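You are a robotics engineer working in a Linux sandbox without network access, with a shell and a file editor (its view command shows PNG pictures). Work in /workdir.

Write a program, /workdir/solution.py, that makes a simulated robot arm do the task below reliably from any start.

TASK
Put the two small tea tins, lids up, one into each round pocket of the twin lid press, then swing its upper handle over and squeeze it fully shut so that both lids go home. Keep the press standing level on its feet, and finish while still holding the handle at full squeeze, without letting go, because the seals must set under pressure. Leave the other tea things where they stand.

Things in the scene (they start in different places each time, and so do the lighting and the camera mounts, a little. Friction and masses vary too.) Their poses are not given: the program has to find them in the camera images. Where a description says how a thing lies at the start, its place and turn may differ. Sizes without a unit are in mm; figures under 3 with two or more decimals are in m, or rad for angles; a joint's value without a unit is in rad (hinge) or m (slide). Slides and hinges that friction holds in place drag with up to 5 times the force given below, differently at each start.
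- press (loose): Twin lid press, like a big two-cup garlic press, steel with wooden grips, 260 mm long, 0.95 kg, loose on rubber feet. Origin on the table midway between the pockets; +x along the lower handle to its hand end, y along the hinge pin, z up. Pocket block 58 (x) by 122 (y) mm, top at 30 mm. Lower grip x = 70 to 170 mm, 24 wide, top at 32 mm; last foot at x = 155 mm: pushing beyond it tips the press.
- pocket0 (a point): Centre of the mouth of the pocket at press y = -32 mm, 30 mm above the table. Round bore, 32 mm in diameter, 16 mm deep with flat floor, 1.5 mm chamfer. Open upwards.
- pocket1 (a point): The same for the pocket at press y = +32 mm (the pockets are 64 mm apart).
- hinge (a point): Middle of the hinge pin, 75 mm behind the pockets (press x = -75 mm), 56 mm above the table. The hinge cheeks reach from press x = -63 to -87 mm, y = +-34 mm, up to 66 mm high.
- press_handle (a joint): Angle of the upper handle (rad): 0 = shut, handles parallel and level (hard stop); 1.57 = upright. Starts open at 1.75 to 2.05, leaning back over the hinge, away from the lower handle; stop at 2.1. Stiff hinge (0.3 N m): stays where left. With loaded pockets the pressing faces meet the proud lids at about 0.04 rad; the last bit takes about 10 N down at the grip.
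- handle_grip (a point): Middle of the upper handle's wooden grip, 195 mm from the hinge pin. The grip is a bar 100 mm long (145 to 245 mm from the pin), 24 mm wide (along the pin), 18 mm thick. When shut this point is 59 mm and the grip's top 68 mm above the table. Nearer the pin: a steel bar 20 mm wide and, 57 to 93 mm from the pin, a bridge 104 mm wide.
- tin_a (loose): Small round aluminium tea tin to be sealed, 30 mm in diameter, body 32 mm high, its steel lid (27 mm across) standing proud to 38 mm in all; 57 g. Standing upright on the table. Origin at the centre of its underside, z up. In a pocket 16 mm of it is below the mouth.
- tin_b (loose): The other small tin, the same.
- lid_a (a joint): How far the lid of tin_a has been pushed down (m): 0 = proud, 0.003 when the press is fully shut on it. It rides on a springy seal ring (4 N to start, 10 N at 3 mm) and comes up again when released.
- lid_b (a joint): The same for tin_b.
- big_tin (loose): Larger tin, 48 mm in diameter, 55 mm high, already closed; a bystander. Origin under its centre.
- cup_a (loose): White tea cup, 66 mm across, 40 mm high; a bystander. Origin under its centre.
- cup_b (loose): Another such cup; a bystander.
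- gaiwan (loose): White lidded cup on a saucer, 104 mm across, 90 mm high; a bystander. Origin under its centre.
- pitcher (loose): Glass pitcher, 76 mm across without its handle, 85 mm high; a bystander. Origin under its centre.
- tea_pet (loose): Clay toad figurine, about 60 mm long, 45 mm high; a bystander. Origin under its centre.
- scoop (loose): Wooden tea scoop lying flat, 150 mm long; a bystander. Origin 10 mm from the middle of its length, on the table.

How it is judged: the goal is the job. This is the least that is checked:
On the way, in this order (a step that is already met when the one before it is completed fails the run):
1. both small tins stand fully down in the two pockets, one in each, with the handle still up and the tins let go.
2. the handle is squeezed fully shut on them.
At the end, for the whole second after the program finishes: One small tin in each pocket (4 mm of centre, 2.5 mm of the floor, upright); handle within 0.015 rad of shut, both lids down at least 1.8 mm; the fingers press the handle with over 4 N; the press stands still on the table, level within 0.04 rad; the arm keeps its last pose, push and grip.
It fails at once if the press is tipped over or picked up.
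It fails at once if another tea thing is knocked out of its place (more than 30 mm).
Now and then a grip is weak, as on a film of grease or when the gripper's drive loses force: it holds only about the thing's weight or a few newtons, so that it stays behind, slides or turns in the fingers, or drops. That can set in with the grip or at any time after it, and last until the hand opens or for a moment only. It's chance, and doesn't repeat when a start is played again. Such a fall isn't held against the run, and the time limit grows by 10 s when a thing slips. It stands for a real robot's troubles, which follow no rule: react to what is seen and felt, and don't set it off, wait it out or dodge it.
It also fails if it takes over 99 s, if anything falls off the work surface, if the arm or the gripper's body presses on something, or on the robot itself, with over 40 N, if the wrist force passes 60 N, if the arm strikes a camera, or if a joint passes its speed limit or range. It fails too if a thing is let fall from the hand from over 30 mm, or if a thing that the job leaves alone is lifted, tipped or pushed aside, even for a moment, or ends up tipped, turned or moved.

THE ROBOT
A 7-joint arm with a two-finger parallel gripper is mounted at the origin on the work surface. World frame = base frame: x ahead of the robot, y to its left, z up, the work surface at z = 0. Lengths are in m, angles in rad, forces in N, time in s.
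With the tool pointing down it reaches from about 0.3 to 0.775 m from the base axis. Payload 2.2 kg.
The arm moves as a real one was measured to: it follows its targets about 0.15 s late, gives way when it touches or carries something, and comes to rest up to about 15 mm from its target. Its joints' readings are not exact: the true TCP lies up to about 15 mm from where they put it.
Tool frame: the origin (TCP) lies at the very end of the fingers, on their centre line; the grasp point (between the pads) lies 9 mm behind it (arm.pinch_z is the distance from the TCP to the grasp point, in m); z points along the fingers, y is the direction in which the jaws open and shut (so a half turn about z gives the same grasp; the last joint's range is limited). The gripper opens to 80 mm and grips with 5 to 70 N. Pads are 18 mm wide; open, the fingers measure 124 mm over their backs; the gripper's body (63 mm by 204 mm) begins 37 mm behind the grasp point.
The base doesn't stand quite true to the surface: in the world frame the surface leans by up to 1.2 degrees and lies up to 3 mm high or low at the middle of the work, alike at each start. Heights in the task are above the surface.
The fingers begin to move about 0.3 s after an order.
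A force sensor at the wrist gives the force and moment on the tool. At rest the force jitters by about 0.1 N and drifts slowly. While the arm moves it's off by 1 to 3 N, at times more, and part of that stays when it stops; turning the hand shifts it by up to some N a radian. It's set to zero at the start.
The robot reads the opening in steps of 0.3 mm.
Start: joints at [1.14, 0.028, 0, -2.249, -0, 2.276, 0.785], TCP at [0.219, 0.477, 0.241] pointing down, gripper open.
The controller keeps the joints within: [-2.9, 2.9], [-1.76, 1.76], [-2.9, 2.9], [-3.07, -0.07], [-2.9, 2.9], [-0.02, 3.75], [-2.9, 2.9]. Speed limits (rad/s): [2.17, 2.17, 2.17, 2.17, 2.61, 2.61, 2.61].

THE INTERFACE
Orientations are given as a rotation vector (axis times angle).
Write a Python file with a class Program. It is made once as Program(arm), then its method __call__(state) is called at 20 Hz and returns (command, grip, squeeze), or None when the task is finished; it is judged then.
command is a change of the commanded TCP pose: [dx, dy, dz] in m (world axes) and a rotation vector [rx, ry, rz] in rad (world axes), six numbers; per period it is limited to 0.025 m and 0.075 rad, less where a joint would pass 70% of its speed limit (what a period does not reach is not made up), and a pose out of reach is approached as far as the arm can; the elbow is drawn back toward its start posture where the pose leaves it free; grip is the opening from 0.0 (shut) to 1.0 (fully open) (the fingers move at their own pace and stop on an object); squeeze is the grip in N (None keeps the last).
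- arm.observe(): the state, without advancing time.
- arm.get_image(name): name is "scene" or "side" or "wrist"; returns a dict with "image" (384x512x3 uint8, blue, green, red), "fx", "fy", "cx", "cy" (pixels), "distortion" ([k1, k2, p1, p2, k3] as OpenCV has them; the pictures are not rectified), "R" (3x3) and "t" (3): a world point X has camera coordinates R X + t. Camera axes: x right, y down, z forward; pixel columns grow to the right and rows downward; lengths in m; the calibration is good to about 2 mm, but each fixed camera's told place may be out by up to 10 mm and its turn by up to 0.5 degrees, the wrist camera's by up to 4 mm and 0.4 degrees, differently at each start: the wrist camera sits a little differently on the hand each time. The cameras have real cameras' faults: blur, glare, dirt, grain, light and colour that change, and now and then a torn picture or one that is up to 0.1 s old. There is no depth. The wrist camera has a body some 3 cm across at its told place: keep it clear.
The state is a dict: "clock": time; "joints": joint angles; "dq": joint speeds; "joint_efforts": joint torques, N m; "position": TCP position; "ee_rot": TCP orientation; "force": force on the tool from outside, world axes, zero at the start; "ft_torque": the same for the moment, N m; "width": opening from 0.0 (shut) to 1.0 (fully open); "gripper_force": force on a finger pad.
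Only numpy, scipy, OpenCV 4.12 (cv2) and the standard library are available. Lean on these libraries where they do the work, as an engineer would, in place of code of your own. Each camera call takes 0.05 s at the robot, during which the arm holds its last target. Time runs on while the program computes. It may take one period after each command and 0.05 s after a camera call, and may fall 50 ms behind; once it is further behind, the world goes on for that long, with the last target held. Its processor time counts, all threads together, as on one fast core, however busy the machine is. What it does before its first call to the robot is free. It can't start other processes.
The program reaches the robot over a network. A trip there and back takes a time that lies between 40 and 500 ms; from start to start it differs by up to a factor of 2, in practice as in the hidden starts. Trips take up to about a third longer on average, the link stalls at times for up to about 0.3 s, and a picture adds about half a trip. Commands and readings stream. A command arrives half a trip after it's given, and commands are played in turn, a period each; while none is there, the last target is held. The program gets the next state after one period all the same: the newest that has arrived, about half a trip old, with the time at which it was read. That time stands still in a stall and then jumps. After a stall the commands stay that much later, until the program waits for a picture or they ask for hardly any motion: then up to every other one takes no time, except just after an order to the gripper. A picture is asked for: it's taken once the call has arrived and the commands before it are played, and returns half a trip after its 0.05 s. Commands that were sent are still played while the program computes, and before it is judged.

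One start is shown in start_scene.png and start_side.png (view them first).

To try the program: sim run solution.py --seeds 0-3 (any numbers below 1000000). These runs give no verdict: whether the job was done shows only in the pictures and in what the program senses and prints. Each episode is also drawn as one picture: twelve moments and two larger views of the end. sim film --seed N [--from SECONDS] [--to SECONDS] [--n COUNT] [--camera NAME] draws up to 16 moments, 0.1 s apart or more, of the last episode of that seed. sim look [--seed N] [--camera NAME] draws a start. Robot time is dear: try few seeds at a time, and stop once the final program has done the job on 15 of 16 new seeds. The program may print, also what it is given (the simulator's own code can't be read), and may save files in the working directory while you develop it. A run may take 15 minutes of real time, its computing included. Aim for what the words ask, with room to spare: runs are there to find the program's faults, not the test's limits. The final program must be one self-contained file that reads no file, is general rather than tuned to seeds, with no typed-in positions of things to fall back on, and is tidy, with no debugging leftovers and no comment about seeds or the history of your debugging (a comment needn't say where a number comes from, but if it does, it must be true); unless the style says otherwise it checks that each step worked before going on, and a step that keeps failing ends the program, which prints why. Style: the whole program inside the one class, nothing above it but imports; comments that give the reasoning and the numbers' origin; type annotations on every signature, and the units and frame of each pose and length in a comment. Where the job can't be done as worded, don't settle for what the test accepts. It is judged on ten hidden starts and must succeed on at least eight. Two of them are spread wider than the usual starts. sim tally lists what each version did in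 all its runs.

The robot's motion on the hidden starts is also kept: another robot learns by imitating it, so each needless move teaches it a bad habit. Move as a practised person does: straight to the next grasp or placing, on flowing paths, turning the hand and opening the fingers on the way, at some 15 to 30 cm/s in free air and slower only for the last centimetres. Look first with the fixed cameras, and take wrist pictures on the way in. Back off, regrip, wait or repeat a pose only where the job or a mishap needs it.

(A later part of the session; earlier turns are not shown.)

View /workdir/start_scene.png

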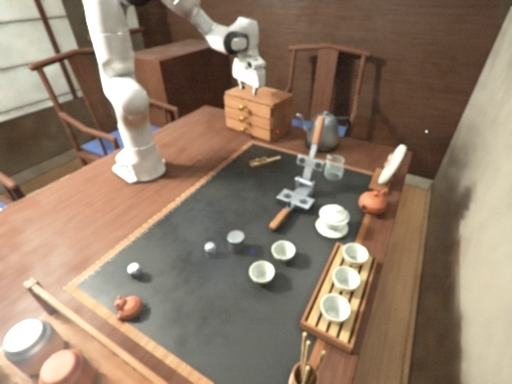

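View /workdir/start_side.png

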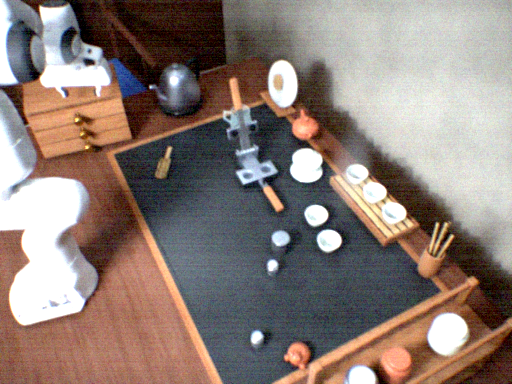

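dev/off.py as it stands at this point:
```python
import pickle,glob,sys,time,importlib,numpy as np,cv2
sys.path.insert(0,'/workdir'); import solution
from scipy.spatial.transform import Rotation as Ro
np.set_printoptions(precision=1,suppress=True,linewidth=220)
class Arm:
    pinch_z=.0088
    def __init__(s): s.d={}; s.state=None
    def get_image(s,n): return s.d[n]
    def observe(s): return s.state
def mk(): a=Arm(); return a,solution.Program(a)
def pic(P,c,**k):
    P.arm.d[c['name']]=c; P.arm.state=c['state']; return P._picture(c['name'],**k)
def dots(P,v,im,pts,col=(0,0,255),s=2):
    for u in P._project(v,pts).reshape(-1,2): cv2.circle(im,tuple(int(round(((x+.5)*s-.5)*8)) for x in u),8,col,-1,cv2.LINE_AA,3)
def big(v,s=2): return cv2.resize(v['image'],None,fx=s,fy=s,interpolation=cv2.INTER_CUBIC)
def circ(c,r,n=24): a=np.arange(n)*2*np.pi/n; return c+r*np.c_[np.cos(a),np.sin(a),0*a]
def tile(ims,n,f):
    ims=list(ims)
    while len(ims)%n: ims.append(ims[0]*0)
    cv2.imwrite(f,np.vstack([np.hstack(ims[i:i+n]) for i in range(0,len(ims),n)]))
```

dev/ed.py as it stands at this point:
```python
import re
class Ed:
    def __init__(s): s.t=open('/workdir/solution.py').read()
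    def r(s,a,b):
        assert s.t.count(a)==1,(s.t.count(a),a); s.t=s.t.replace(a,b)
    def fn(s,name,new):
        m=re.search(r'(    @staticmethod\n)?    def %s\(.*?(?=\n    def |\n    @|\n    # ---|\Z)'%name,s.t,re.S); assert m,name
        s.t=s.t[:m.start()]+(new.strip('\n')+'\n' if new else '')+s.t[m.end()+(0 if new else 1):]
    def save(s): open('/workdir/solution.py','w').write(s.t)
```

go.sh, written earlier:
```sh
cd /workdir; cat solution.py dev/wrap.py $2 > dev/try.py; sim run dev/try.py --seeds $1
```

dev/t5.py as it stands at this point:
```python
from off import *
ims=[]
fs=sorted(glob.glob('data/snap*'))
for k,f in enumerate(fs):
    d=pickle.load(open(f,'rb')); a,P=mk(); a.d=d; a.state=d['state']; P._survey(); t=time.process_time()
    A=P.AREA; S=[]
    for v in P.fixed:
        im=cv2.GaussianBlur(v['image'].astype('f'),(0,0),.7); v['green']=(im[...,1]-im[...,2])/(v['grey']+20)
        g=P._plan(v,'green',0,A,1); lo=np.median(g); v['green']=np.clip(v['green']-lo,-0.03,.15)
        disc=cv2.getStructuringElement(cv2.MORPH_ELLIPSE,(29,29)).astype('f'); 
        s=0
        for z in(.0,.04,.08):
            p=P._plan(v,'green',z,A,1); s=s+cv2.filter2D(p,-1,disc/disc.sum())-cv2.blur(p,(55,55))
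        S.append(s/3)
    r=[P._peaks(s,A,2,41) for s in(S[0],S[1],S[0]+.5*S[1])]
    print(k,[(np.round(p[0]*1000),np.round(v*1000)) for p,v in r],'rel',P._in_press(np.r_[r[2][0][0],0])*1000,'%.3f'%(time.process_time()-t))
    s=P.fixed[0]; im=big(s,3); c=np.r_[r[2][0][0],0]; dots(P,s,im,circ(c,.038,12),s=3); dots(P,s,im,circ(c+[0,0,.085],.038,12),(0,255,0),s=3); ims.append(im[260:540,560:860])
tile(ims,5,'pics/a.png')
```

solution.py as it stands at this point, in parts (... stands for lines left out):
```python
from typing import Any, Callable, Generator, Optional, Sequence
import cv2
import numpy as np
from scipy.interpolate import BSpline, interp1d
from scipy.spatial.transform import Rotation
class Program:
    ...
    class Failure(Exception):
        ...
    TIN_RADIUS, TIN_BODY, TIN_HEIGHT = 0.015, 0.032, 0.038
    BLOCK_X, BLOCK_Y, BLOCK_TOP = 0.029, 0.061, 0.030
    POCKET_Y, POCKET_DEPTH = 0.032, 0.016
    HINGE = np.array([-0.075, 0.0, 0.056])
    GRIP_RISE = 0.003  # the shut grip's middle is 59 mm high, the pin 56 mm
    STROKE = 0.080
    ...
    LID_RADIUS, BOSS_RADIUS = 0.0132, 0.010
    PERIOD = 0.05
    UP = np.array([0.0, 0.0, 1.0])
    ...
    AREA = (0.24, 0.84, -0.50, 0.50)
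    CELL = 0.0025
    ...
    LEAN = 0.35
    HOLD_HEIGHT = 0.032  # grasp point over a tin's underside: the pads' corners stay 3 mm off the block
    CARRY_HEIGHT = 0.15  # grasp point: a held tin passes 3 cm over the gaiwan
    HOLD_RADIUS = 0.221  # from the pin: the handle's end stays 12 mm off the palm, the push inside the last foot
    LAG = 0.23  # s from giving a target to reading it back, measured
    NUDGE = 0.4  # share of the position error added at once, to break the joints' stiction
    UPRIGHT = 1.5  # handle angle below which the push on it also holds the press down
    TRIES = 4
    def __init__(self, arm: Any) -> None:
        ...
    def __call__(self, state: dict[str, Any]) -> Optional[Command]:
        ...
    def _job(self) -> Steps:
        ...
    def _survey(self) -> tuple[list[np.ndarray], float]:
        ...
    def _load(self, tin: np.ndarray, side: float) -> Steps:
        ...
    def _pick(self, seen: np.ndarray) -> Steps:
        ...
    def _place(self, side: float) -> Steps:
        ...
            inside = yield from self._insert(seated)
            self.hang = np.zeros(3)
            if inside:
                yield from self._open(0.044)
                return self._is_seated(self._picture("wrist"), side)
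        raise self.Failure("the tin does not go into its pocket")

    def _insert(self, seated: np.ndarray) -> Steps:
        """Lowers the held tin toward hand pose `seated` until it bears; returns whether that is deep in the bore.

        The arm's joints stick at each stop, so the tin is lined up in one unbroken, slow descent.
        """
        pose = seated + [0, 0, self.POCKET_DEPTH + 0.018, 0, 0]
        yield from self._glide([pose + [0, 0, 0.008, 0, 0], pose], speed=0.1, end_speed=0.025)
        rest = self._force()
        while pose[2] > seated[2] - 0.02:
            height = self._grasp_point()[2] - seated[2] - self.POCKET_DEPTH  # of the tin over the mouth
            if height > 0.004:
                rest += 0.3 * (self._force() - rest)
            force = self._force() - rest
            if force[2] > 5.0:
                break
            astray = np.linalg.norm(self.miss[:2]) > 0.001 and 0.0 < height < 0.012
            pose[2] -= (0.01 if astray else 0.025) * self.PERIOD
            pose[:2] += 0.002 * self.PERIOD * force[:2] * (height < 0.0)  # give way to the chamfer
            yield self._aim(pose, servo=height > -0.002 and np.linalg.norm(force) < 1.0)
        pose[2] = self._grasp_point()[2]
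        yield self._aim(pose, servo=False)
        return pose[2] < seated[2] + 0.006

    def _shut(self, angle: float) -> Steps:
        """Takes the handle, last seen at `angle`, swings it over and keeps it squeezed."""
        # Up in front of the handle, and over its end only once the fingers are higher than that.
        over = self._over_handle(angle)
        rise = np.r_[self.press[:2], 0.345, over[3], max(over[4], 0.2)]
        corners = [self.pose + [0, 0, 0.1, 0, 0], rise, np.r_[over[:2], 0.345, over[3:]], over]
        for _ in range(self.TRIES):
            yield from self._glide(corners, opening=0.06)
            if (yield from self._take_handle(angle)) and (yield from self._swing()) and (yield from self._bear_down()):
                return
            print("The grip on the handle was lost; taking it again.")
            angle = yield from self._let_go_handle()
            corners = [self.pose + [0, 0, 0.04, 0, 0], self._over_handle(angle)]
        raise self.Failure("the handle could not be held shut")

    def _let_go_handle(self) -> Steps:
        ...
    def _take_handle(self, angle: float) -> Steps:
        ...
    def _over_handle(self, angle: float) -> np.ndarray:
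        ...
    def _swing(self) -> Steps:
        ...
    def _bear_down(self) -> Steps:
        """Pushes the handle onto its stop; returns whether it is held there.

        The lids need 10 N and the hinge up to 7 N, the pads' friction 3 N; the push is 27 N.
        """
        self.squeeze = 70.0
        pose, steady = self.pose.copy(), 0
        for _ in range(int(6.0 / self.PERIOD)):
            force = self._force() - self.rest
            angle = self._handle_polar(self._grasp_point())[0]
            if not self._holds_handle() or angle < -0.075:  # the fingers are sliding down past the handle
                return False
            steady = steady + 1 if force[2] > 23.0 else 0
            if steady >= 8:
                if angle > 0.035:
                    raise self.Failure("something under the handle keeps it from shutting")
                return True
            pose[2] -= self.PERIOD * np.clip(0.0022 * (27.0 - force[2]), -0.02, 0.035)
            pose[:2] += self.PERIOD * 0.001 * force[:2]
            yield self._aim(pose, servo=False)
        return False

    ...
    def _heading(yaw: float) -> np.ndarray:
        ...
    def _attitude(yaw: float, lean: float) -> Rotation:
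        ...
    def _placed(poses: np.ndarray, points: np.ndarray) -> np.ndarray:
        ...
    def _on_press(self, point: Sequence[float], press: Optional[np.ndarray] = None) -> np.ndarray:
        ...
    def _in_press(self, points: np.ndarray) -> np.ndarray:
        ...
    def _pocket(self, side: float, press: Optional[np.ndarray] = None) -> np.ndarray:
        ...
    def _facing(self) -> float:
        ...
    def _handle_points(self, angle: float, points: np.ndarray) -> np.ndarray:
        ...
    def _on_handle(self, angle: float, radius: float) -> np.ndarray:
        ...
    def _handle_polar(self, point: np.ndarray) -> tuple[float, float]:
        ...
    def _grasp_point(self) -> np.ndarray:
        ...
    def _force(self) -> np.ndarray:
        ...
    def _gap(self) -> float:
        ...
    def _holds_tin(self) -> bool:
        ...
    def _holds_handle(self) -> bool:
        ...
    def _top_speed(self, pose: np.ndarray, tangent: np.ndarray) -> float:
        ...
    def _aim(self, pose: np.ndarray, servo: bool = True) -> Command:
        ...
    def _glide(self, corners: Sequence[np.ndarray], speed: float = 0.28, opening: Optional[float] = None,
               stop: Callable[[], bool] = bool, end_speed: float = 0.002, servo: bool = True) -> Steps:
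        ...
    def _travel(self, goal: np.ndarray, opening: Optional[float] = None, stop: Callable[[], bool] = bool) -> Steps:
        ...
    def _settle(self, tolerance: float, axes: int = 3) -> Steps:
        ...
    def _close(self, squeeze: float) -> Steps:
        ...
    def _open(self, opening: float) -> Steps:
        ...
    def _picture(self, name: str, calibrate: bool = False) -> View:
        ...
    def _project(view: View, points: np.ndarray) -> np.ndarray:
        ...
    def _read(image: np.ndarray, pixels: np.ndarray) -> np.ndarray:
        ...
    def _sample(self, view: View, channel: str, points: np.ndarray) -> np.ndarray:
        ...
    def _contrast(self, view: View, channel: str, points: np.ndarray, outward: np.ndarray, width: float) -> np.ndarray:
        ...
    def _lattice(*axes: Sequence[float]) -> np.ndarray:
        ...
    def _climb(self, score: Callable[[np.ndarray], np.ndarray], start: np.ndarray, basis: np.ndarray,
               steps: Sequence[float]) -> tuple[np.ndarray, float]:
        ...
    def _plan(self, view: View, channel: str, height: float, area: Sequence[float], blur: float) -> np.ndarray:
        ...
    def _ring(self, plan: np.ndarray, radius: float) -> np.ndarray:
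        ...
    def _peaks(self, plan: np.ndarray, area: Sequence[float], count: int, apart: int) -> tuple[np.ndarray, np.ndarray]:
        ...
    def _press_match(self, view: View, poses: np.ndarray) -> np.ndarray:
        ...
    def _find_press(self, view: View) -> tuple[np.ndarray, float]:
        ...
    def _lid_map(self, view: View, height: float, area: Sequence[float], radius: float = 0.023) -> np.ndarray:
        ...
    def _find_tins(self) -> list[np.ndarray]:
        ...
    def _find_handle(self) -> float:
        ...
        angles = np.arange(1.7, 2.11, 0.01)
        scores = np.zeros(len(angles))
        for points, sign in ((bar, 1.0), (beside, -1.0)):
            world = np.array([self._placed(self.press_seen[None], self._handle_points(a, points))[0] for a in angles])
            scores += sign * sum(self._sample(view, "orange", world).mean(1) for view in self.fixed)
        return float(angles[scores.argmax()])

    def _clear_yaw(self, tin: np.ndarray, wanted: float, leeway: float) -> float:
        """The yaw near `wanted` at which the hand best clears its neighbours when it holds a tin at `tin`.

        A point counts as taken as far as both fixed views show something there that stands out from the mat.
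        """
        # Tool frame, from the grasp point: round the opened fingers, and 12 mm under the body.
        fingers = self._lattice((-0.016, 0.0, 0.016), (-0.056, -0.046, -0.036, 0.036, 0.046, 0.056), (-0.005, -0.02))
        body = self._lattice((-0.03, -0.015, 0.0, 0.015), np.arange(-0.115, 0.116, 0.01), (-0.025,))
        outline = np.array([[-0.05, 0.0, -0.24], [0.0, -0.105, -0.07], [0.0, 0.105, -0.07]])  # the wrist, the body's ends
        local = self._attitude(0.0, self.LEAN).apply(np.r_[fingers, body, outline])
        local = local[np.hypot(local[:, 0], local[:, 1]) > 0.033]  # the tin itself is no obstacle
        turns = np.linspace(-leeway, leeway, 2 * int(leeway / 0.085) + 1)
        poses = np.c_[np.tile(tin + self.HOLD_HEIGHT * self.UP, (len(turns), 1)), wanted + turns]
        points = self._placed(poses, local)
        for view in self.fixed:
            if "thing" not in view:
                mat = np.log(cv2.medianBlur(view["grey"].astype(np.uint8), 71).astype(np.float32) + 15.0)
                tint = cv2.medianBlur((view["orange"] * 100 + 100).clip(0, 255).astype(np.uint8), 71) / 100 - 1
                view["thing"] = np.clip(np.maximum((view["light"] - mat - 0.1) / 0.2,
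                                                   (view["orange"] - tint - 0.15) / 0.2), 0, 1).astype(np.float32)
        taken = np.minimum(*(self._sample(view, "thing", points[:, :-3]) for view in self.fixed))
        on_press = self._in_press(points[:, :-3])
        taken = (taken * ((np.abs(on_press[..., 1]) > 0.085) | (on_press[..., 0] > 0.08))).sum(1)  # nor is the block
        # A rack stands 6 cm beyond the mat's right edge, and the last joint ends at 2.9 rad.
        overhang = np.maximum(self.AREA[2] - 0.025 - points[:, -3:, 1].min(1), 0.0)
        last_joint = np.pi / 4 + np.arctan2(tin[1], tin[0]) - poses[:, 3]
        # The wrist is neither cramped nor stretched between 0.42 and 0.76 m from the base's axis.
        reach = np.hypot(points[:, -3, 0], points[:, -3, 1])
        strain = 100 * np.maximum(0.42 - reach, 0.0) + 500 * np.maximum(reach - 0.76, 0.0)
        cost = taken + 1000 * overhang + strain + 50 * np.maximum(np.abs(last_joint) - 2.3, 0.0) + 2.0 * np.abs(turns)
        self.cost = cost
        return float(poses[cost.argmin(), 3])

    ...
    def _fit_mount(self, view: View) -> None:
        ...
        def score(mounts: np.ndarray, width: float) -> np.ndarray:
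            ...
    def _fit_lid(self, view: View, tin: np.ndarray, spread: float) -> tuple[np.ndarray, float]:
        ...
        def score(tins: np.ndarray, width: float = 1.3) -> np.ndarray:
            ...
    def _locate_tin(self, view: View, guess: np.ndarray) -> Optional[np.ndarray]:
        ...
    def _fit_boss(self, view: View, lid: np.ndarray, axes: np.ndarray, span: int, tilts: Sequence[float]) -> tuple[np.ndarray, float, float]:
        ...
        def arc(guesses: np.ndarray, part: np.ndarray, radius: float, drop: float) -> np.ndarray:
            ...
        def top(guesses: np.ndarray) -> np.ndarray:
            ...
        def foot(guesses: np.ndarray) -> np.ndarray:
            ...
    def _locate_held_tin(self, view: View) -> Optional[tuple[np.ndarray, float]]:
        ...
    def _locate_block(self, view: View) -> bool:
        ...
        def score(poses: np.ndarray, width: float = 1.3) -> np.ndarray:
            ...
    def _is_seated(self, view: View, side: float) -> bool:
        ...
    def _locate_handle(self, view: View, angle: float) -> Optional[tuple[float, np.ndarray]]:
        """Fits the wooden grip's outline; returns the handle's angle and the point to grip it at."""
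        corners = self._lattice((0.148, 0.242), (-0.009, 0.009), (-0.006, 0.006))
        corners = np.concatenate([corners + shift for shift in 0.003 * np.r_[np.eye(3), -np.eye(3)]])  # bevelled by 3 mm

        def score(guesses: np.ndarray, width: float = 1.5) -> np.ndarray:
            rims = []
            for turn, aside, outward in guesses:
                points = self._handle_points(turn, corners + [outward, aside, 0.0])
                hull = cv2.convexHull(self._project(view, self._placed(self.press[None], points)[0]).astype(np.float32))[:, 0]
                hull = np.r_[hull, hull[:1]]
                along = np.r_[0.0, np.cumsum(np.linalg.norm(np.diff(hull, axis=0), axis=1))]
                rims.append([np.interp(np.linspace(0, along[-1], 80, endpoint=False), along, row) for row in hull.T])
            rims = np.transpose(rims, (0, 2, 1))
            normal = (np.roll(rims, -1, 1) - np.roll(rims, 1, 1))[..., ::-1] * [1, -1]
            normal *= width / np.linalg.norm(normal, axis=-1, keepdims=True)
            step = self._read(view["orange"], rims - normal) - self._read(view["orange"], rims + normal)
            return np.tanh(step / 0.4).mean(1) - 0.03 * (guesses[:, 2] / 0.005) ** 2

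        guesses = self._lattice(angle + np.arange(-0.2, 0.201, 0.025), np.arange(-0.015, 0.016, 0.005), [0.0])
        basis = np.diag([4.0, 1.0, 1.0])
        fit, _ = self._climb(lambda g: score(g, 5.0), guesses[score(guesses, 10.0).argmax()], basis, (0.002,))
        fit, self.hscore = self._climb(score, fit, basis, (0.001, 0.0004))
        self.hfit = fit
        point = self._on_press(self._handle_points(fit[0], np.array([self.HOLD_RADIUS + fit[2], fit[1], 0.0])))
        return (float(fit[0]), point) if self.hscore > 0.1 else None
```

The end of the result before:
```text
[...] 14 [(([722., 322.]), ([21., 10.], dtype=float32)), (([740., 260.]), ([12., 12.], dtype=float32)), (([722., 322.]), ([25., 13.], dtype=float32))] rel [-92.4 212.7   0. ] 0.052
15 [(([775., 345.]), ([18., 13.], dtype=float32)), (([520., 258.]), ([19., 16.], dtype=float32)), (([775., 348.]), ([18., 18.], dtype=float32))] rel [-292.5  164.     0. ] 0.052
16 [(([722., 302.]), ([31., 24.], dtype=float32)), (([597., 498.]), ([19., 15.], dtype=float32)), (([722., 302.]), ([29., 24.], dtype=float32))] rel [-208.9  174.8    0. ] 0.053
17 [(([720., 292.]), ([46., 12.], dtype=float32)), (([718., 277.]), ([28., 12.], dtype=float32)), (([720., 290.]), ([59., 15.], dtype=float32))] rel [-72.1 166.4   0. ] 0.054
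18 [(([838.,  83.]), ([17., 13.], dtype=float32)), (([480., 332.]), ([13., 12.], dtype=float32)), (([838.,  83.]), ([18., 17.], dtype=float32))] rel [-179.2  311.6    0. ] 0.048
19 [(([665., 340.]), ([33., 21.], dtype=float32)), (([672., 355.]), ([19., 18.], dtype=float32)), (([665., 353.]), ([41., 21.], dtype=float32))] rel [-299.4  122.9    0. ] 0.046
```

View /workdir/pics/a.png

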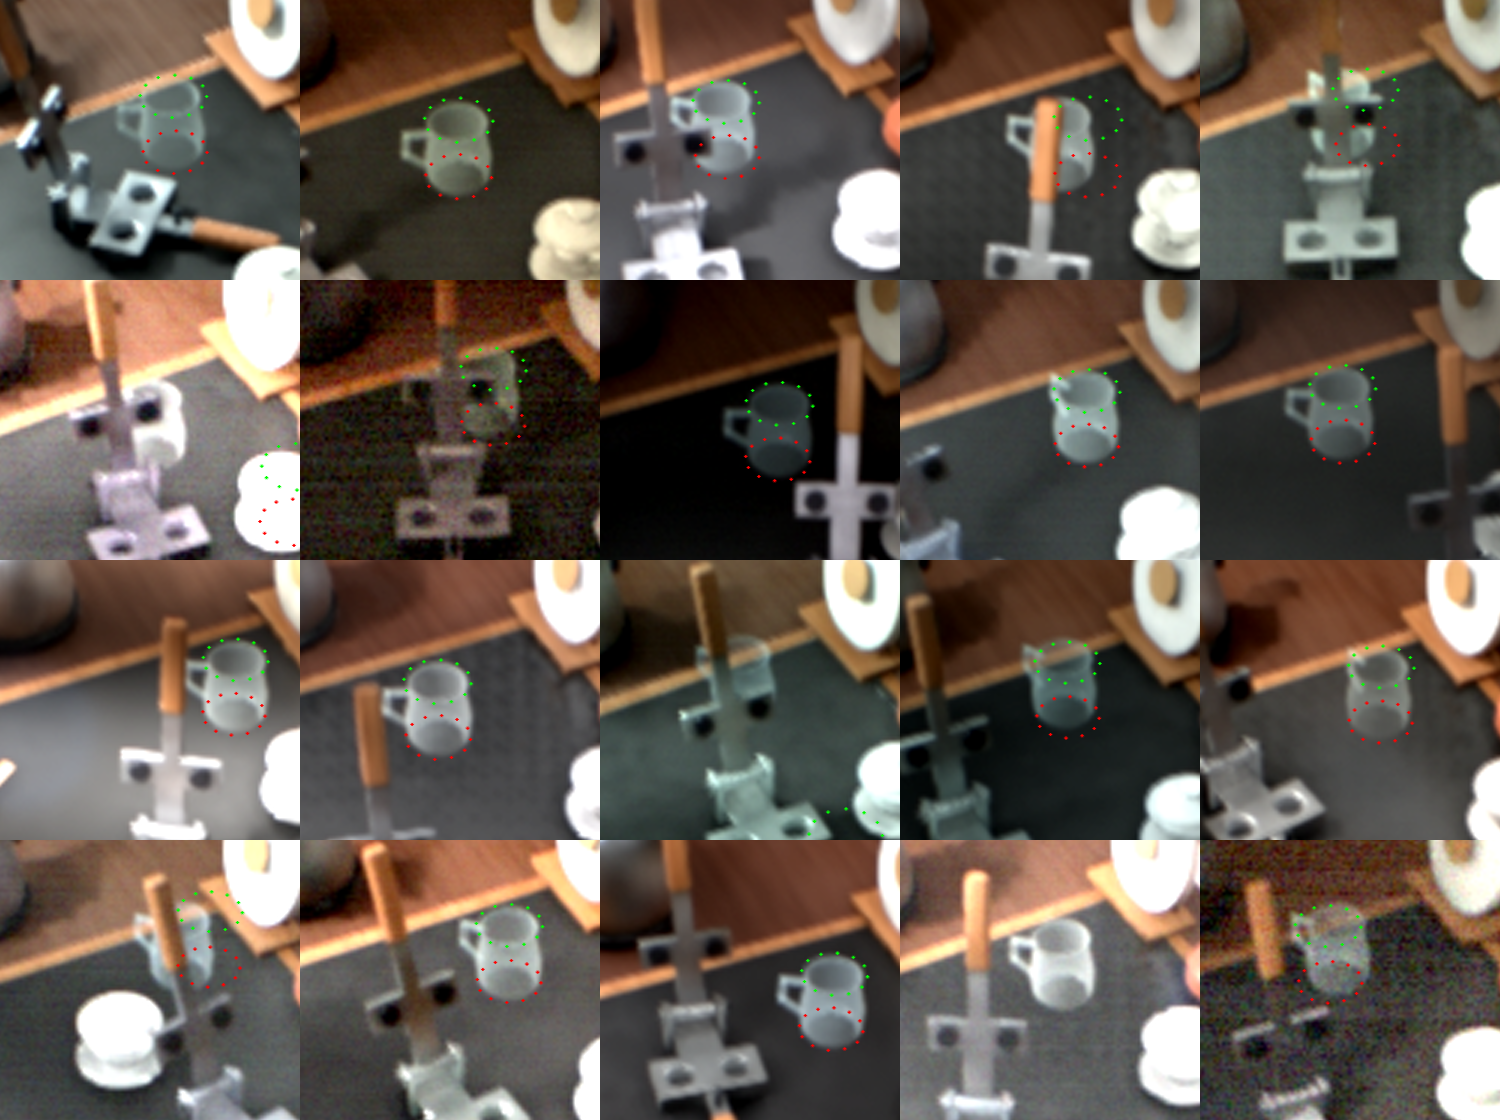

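```bash
cd /workdir; cat > dev/t5.py <<'E'
from off import *
ims=[]
fs=sorted(glob.glob('data/snap*'))
def find(self,near):
        view = self.fixed[0]
        turns = np.arange(32) * np.pi / 16
        circle = np.c_[np.cos(turns), np.sin(turns), 0 * turns]
        foot, flank, rim = circle[np.cos(turns) > 0.3], np.repeat(circle[[8, 24]], 6, axis=0), circle[np.cos(turns) < 0.3]
        outline = np.r_[0.032 * foot, 0.037 * flank + np.tile(np.linspace(0.015, 0.045, 6), 2)[:, None] * self.UP, 0.033 * rim + 0.085 * self.UP]
        sight = view["eye"] - near
        facing = Ro.from_euler("z", np.arctan2(sight[1], sight[0]))
        places = near * [1, 1, 0] + self._lattice(*[np.arange(-0.16, 0.161, 0.004)] * 2, [0.0])
        step = self._contrast(view, "light", places[:, None] + facing.apply(outline), facing.apply(np.r_[foot, flank, rim]), 1.8)
        return places,np.tanh(step / 0.12).mean(1),facing.apply(outline)
for k,f in enumerate(fs):
    d=pickle.load(open(f,'rb')); a,P=mk(); a.d=d; a.state=d['state']; P._survey(); t=time.process_time()
    pl,sc,o=find(P,np.array([.69,.3,0])); c=pl[sc.argmax()]
    p2,s2,_=find(P,P._pocket(1)); ok=abs(P._in_press(p2)[:,1])>.1; p2,s2=p2[ok],s2[ok]
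    print(k,c*1000,'%.2f'%sc.max(),'near pocket: %.2f'%s2.max(),P._in_press(p2[s2.argmax()])*1000,'%.3f'%(time.process_time()-t))
    s=P.fixed[0]; im=big(s,3); dots(P,s,im,c+o,s=3); dots(P,s,im,p2[s2.argmax()]+o,(0,255,0),s=3); ims.append(im[260:620,560:940])
tile(ims,5,'pics/a.png')
E
python3 dev/t5.py
```

View /workdir/pics/a.png

```text
0 [710. 324.   0.] 0.76 near pocket: 0.75 [-11.9 144.6   0. ] 0.064
1 [670. 276.   0.] 1.00 near pocket: 0.52 [-113.1 -110.5    0. ] 0.052
2 [690. 372.   0.] 0.79 near pocket: 0.58 [ -7.9 117.1   0. ] 0.050
3 [666. 284.   0.] 0.87 near pocket: 0.59 [ 54.1 119.1   0. ] 0.048
4 [614. 276.   0.] 0.70 near pocket: 0.80 [ 14.9 180.1   0. ] 0.047
5 [686. 336.   0.] 0.74 near pocket: 0.68 [  4.5 145.7   0. ] 0.049
6 [690. 340.   0.] 0.84 near pocket: 0.86 [ 15.4 203.1   0. ] 0.047
7 [690. 304.   0.] 1.00 near pocket: 0.99 [-162.1  108.5    0. ] 0.051
8 [706. 312.   0.] 0.94 near pocket: 0.32 [-107.7  215.3    0. ] 0.049
9 [662. 348.   0.] 0.87 near pocket: 0.76 [-144.3  101.2    0. ] 0.050
10 [730. 316.   0.] 0.94 near pocket: 0.40 [118.  100.7   0. ] 0.047
11 [642. 312.   0.] 1.00 near pocket: 0.42 [ 77.6 100.9   0. ] 0.048
12 [742. 140.   0.] 0.80 near pocket: 0.86 [ -4.5 144.    0. ] 0.047
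13 [702. 360.   0.] 0.95 near pocket: 0.48 [ -15.5 -112.6    0. ] 0.045
14 [722. 332.   0.] 0.84 near pocket: 0.58 [-97.7 203.8   0. ] 0.046
15 [606. 236.   0.] 0.89 near pocket: 0.51 [133.8 171.2   0. ] 0.047
16 [718. 300.   0.] 0.85 near pocket: 0.75 [ 34.9 161.5   0. ] 0.048
17 [722. 296.   0.] 1.00 near pocket: 0.99 [-76.8 166.    0. ] 0.050
18 [582. 368.   0.] 0.69 near pocket: 0.26 [ 33.6 114.2   0. ] 0.050
19 [674. 356.   0.] 0.95 near pocket: 0.74 [-44.1 189.1   0. ] 0.054
```

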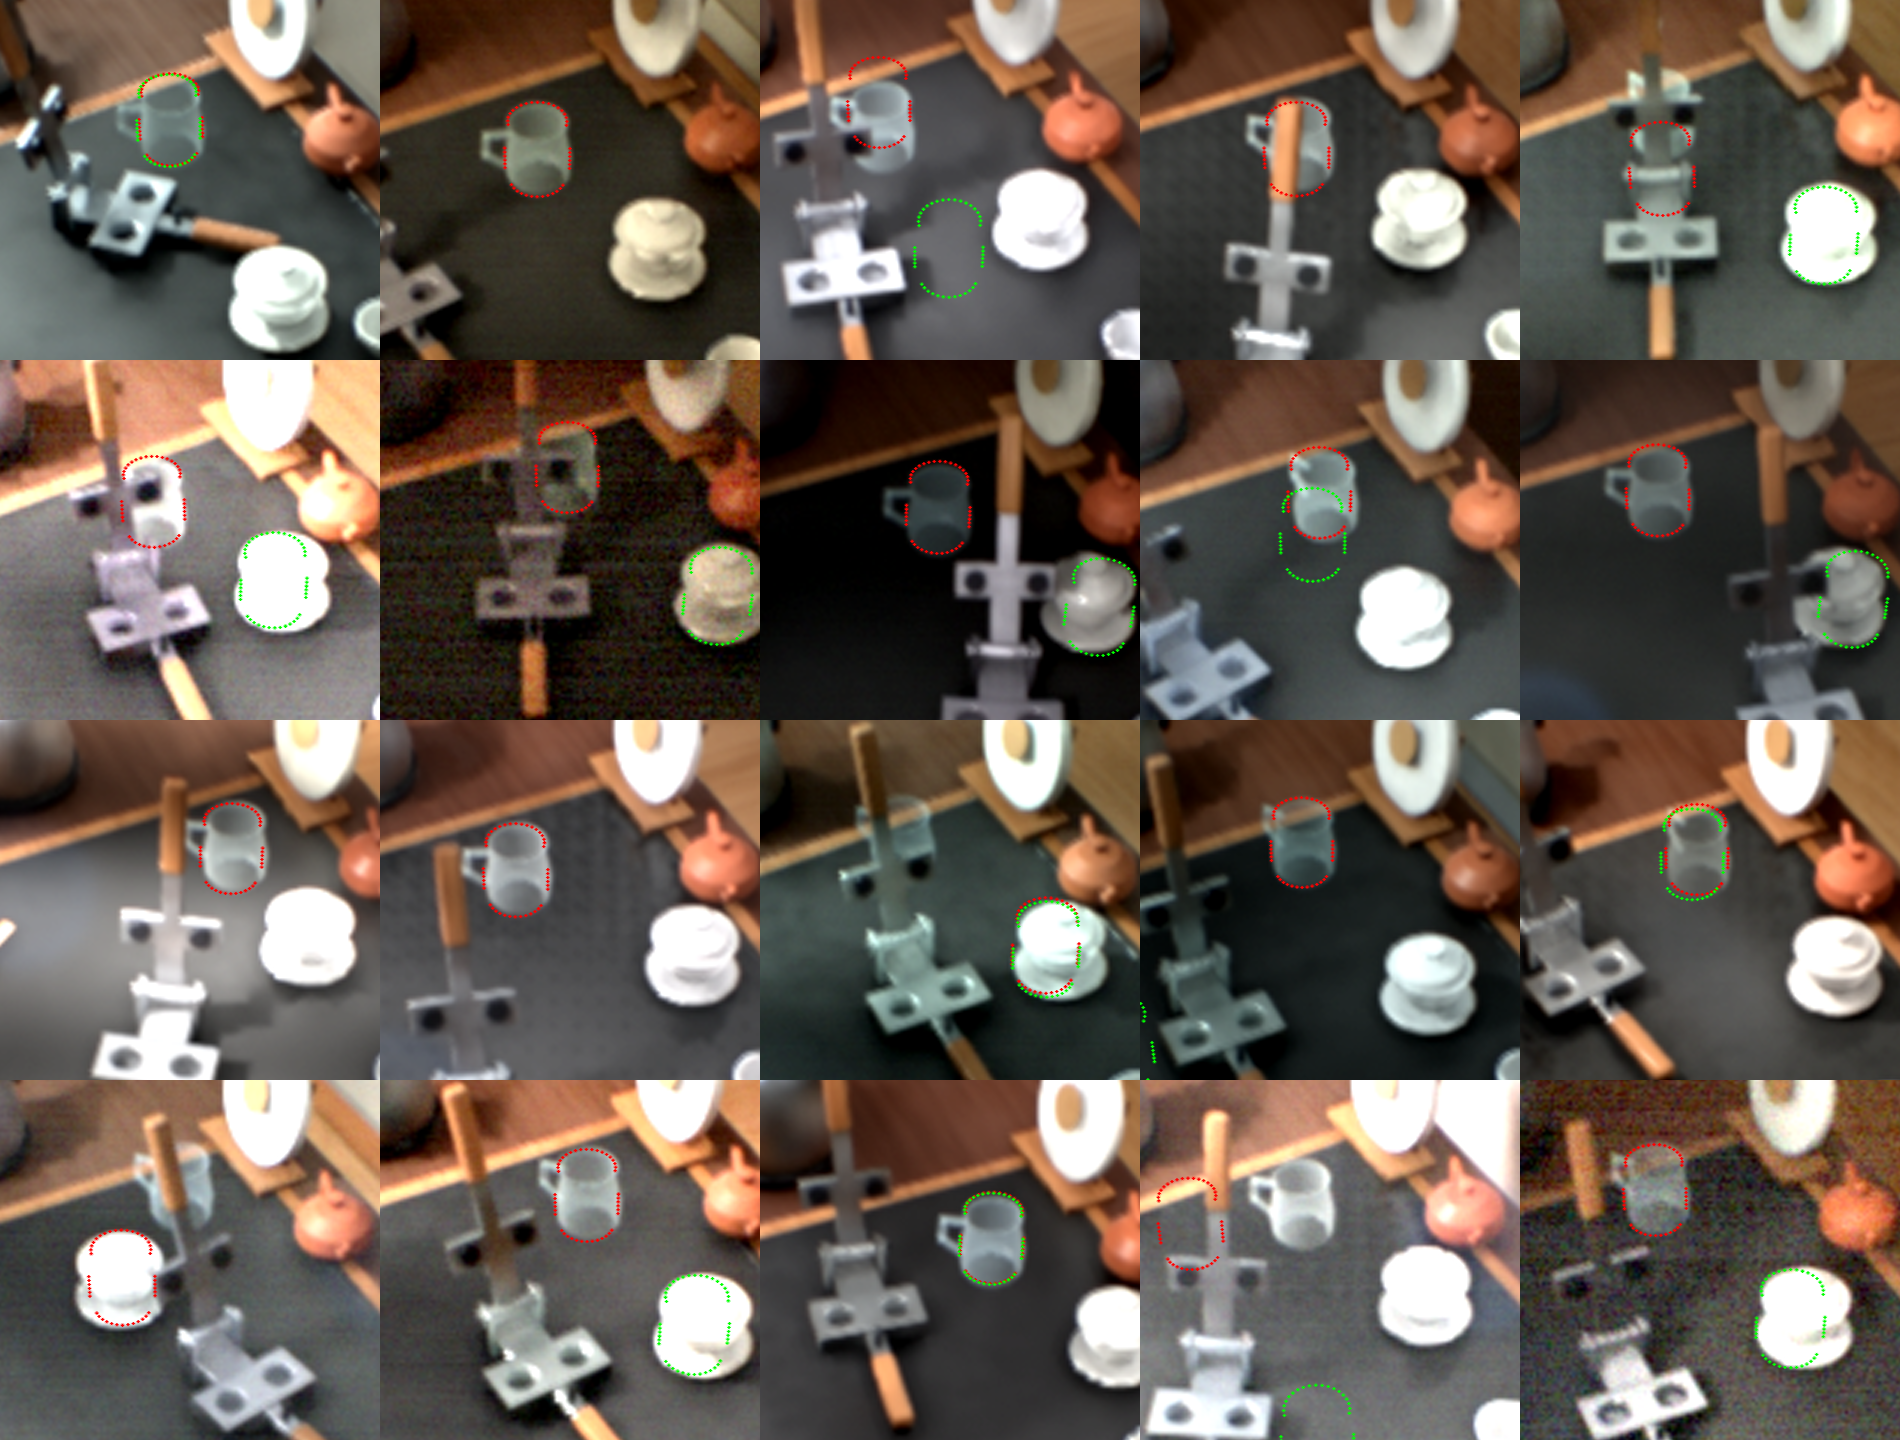

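```bash
cd /workdir; cat > dev/e4.py <<'E'
from ed import Ed
e=Ed()
e.fn('_insert','''
    def _insert(self, seated: np.ndarray) -> Steps:
        """Lowers the held tin toward hand pose `seated` until it bears; returns whether that is deep in the bore.

        The arm's joints stick at each stop, so the tin is lined up in one unbroken, slow descent. If it lands
        on the chamfer or the rim, it is worked in with a small, widening circle under a firmer push.
        """
        pose = seated + [0, 0, self.POCKET_DEPTH + 0.018, 0, 0]
        yield from self._glide([pose + [0, 0, 0.008, 0, 0], pose], speed=0.1, end_speed=0.025)
        rest, touched, worked = self._force(), False, 0.0
        for _ in range(int(6.0 / self.PERIOD)):
            short = self._grasp_point()[2] - seated[2]  # of the floor; good to about 4 mm
            if short > self.POCKET_DEPTH + 0.004:
                rest += 0.3 * (self._force() - rest)
            force = self._force() - rest
            if (short < 0.005 and force[2] > 4.0) or short < -0.01 or worked > 2.0 or not self._holds_tin():
                break
            touched = touched or np.linalg.norm(force) > 1.5
            if short > 0.008 and (worked or force[2] > 3.0):
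                worked += self.PERIOD
                pose[2] -= 0.003 * self.PERIOD * np.clip(7.0 - force[2], -8.0, 6.0)
            elif short > self.POCKET_DEPTH and pose[2] < seated[2] + self.POCKET_DEPTH + 0.005 \\
                    and np.linalg.norm(self.miss[:2]) > 0.001:
                pose[2] -= 0.006 * self.PERIOD  # not lined up yet
            else:
                pose[2] -= 0.025 * self.PERIOD
            if touched:
                pose[:2] += 0.002 * self.PERIOD * force[:2]
            circling = min(0.006 * worked, 0.005) * self._heading(8.0 * worked) * (short > 0.008)
            yield self._aim(pose + np.r_[circling, 0, 0], servo=not touched and short > self.POCKET_DEPTH - 0.004)
        pose[2] = self._grasp_point()[2]
        yield self._aim(pose, servo=False)
        return pose[2] < seated[2] + 0.005
''')
e.r("    def _clear_yaw(",'''    def _tall_things(self, near: np.ndarray) -> np.ndarray:
        """Places (x, y) within 16 cm of `near` where the side view shows the outline of the pitcher or the gaiwan.

        The glass is too faint to be found by its brightness alone.
        """
        turns = np.arange(32) * np.pi / 16
        circle = np.c_[np.cos(turns), np.sin(turns), 0 * turns]  # x toward the camera
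        foot, flank, rim = circle[circle[:, 0] > 0.3], np.repeat(circle[[8, 24]], 6, axis=0), circle[circle[:, 0] < 0.3]
        outline = np.r_[0.033 * foot, 0.038 * flank + np.outer(np.tile(np.linspace(0.015, 0.045, 6), 2), self.UP),
                        0.034 * rim + 0.085 * self.UP]
        sight = self.fixed[0]["eye"] - near
        facing = Rotation.from_euler("z", np.arctan2(sight[1], sight[0]))
        places = near * [1, 1, 0] + self._lattice(*[np.arange(-0.16, 0.161, 0.005)] * 2, [0.0])
        places = places[np.abs(self._in_press(places)[:, 1]) > 0.1]  # beside the press
        step = self._contrast(self.fixed[0], "light", places[:, None] + facing.apply(outline),
                              facing.apply(np.r_[foot, flank, rim]), 2.0)
        match = np.tanh(step / 0.12).mean(1)
        return places[match > max(0.62, 0.85 * match.max()), :2]

    def _clear_yaw(''')
e.r('''        # A rack stands''','''        if leeway < 1.0:
            tall = self._tall_things(tin)
            apart = np.linalg.norm(points[:, :-3, None, :2] - tall, axis=-1).min(-1, initial=1.0)
            taken += np.clip((0.05 - apart) / 0.01, 0, 2).sum(1)
        # A rack stands''')
e.r("angle < -0.075:","angle < -0.12:"); e.r("angle > 0.035:","angle > 0.02:")
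e.r("np.array([self.HOLD_RADIUS + fit[2], fit[1], 0.0])","np.array([self.HOLD_RADIUS + fit[2], fit[1], 0.0035])")
e.r('''        point = self._on_press(self._handle_points(fit[0]''','''        # 3.5 mm toward the grip's top, since the pads creep the other way as the handle pivots between them.
        point = self._on_press(self._handle_points(fit[0]''')
e.save()
E
(cd dev; python3 e4.py); python3 dev/t1.py 2>&1 | cut -c1-110 | head -20
cat > dev/drop.py <<'E'

_W=Program
class Program(_W):
    n=0
    def fault(self,r):
        if '_place' in self.log[-1][3] and '_travel' in self.log[-1][3] or self.n:
            if not self.n: self.when=int(np.random.default_rng(int(abs(self.press[0])*1e6)).uniform(2,32)); print('drop at',self.when)
            self.n+=1
            if self.when<self.n<self.when+4: return r[0],.42,r[2]
        return r
E
cat dev/drop.py - > dev/drop1.py <<'E'
    def _load(self,tin,side):
        yield from self._pick(tin); yield from self._place(side)
        print('lost at',self._grasp_point())
        for n in('wrist','side','scene'): self._picture(n)
        p=self.pose.copy(); p[2]=.2; yield from self._glide([p],opening=.06); yield from self._settle(.005)
        for n in('wrist','side','scene'): self._picture(n)
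        raise self.Failure('look')
E
bash dev/go.sh 7-12 dev/drop1.py | grep -v -e _locate -e peaks -e drawn
```

```text
0 [97. 87. 23. 20.] [ 590.  -232.5    0.   515.  -365.     0. ] 1.86 [-90.  -35.  -20.6 -25.8] [-0.2  2.6  0.5
1 [88. 51. 10.  9.] [ 572.5 -360.     0.   440.  -410.     0. ] 1.87 [ -5.  -35.    5.2   0. ] [-1.9 -0.3  1.2
2 [80. 68. 10.  8.] [ 640.  -312.5    0.   552.5 -367.5    0. ] 1.96 [0. 0. 0. 0.] [ 1.  -0.7 -0.7] 0.00 0.13 
3 [70. 67.  7.  6.] [ 502.5 -302.5    0.   552.5 -415.     0. ] 2.04 [ 0.   5.  20.6  0. ] [ 0.6 -1.5  0.7] 0.
4 [87. 72. 13.  9.] [ 380.  -287.5    0.   460.  -360.     0. ] 1.88 [ 15.    0.    0.  -25.8] [-1.7  1.2  0.7
5 [65. 27.  8.  6.] [ 340.  -242.5    0.   612.5 -362.5    0. ] 1.74 [  0.  -10.    0.  -25.8] [-3.4 -1.8 -3.1
6 [61. 56. 10.  6.] [ 540.  -322.5    0.   492.5 -405.     0. ] 1.96 [  0.    0.   -5.2 -25.8] [-2.2 -0.2 -3.5
7 [114. 112.  13.   9.] [ 440.  -312.5    0.   575.  -382.5    0. ] 2.10 [ 0.   0.   0.  20.6] [-1.8 -1.5  2.1
8 [55. 45. 10. 10.] [ 425.  -337.5    0.   477.5 -417.5    0. ] 2.05 [  0. -45.   0.   0.] [-0.5  1.3  0.4] 0.
9 [94. 56. 15.  7.] [ 610.  -285.     0.   330.  -352.5    0. ] 1.90 [0. 5. 0. 0.] [ 1.   2.2 -2.3] 0.00 0.12 
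10 [85. 48.  9.  6.] [ 595.  -367.5    0.   485.  -407.5    0. ] 1.83 [  0.  -20.    5.2   0. ] [ 1.8 -1.5 -1.
11 [84. 66.  8.  6.] [ 480.  -250.     0.   537.5 -340.     0. ] 2.00 [0. 0. 0. 0.] [-1.  -2.3  0. ] 0.00 0.12
12 [131.  97.  11.  10.] [ 482.5 -190.     0.   532.5 -427.5    0. ] 1.85 [-20.  -40.    0.  -25.8] [-2.5 -0.8
13 [92. 86. 17. 15.] [ 572.5 -220.     0.   507.5 -325.     0. ] 1.88 [-55.   0.   0.   0.] [-1.  -2.7  0.8] 0
14 [116.  84.  13.   9.] [ 557.5 -235.     0.   440.  -335.     0. ] 1.94 [-85.   0.   0.   0.] [-2.2  2.7  1.
15 [75. 38. 17.  8.] [ 515.  -227.5    0.   467.5 -362.5    0. ] 1.97 [-90.   0.   0.   0.] [ 0.7 -1.8 -0.3] 0
16 [74. 66. 12.  9.] [ 550.  -315.     0.   352.5 -360.     0. ] 1.85 [ 0.   0.   0.  25.8] [ 0.7 -0.2  1.3] 0
17 [60. 44.  9.  8.] [ 582.5 -272.5    0.   347.5 -275.     0. ] 1.94 [ 0.   0.   0.  -5.2] [-0.3  2.  -0.5] 0
18 [57. 51.  7.  5.] [ 557.5 -185.     0.   465.  -265.     0. ] 2.08 [-20.  -10.   20.6   0. ] [ 1.  -1.5  1.
19 [89. 83. 11. 10.] [ 595. -350.    0.  320. -395.    0.] 1.89 [  0. -35.   0.   0.] [-3.8  0.8  2.3] 0.00 0.
seed 7: ran (12.52 s, 0.17 s of it while the program computed)
  printed:
    0.5 _survey (([ 380.  -287.5    0. ] [ 460. -360.    0.]) 1.880) 
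    log 21544
    7.1 _pick True 
    drop at 15
    lost at [0.48254669 0.01518536 0.15299298]
    Stopped: look
seed 8: ran (12.95 s, 0.17 s of it while the program computed)
  printed:
    0.5 _survey (([ 425.  -337.5    0. ] [ 477.5 -417.5    0. ]) 2.050) 
    log 21545
    7.6 _pick True 
    drop at 14
    lost at [ 0.44504997 -0.01624316  0.14670026]
    Stopped: look
seed 9: ran (14.12 s, 0.24 s of it while the program computed)
  printed:
    0.6 _survey (([ 480. -250.    0.] [ 537.5 -340.     0. ]) 1.990) 
    log 21546
    7.0 _pick True 
    drop at 30
    9.6 _insert False [ -4.9 -10.9  45. ] F[-0.6 -0.8 -0.1]
    lost at [ 0.437069   -0.05493124  0.10004187]
    Stopped: look
seed 10: ran (11.12 s, 0.17 s of it while the program computed)
  printed:
    0.4 _survey (([ 610. -285.    0.] [ 330.  -352.5    0. ]) 1.900) 
    log 21547
    6.8 _pick True 
    drop at 2
    lost at [ 0.62664316 -0.1798158   0.14659039]
    Stopped: look
seed 11: ran (13.57 s, 0.16 s of it while the program computed)
  printed:
    0.6 _survey (([ 595.  -367.5    0. ] [ 485.  -407.5    0. ]) 1.830) 
    log 23333
    7.3 _pick True 
    drop at 26
    lost at [0.47967473 0.047613   0.12015084]
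    Stopped: look
seed 12: ran (12.44 s, 0.14 s of it while the program computed)
  printed:
    0.5 _survey (([ 482.5 -190.     0. ] [ 532.5 -427.5    0. ]) 1.850) 
    log 23671
    6.7 _pick True 
    drop at 18
    lost at [0.56389825 0.11526138 0.11512566]
    Stopped: look
6 run
```

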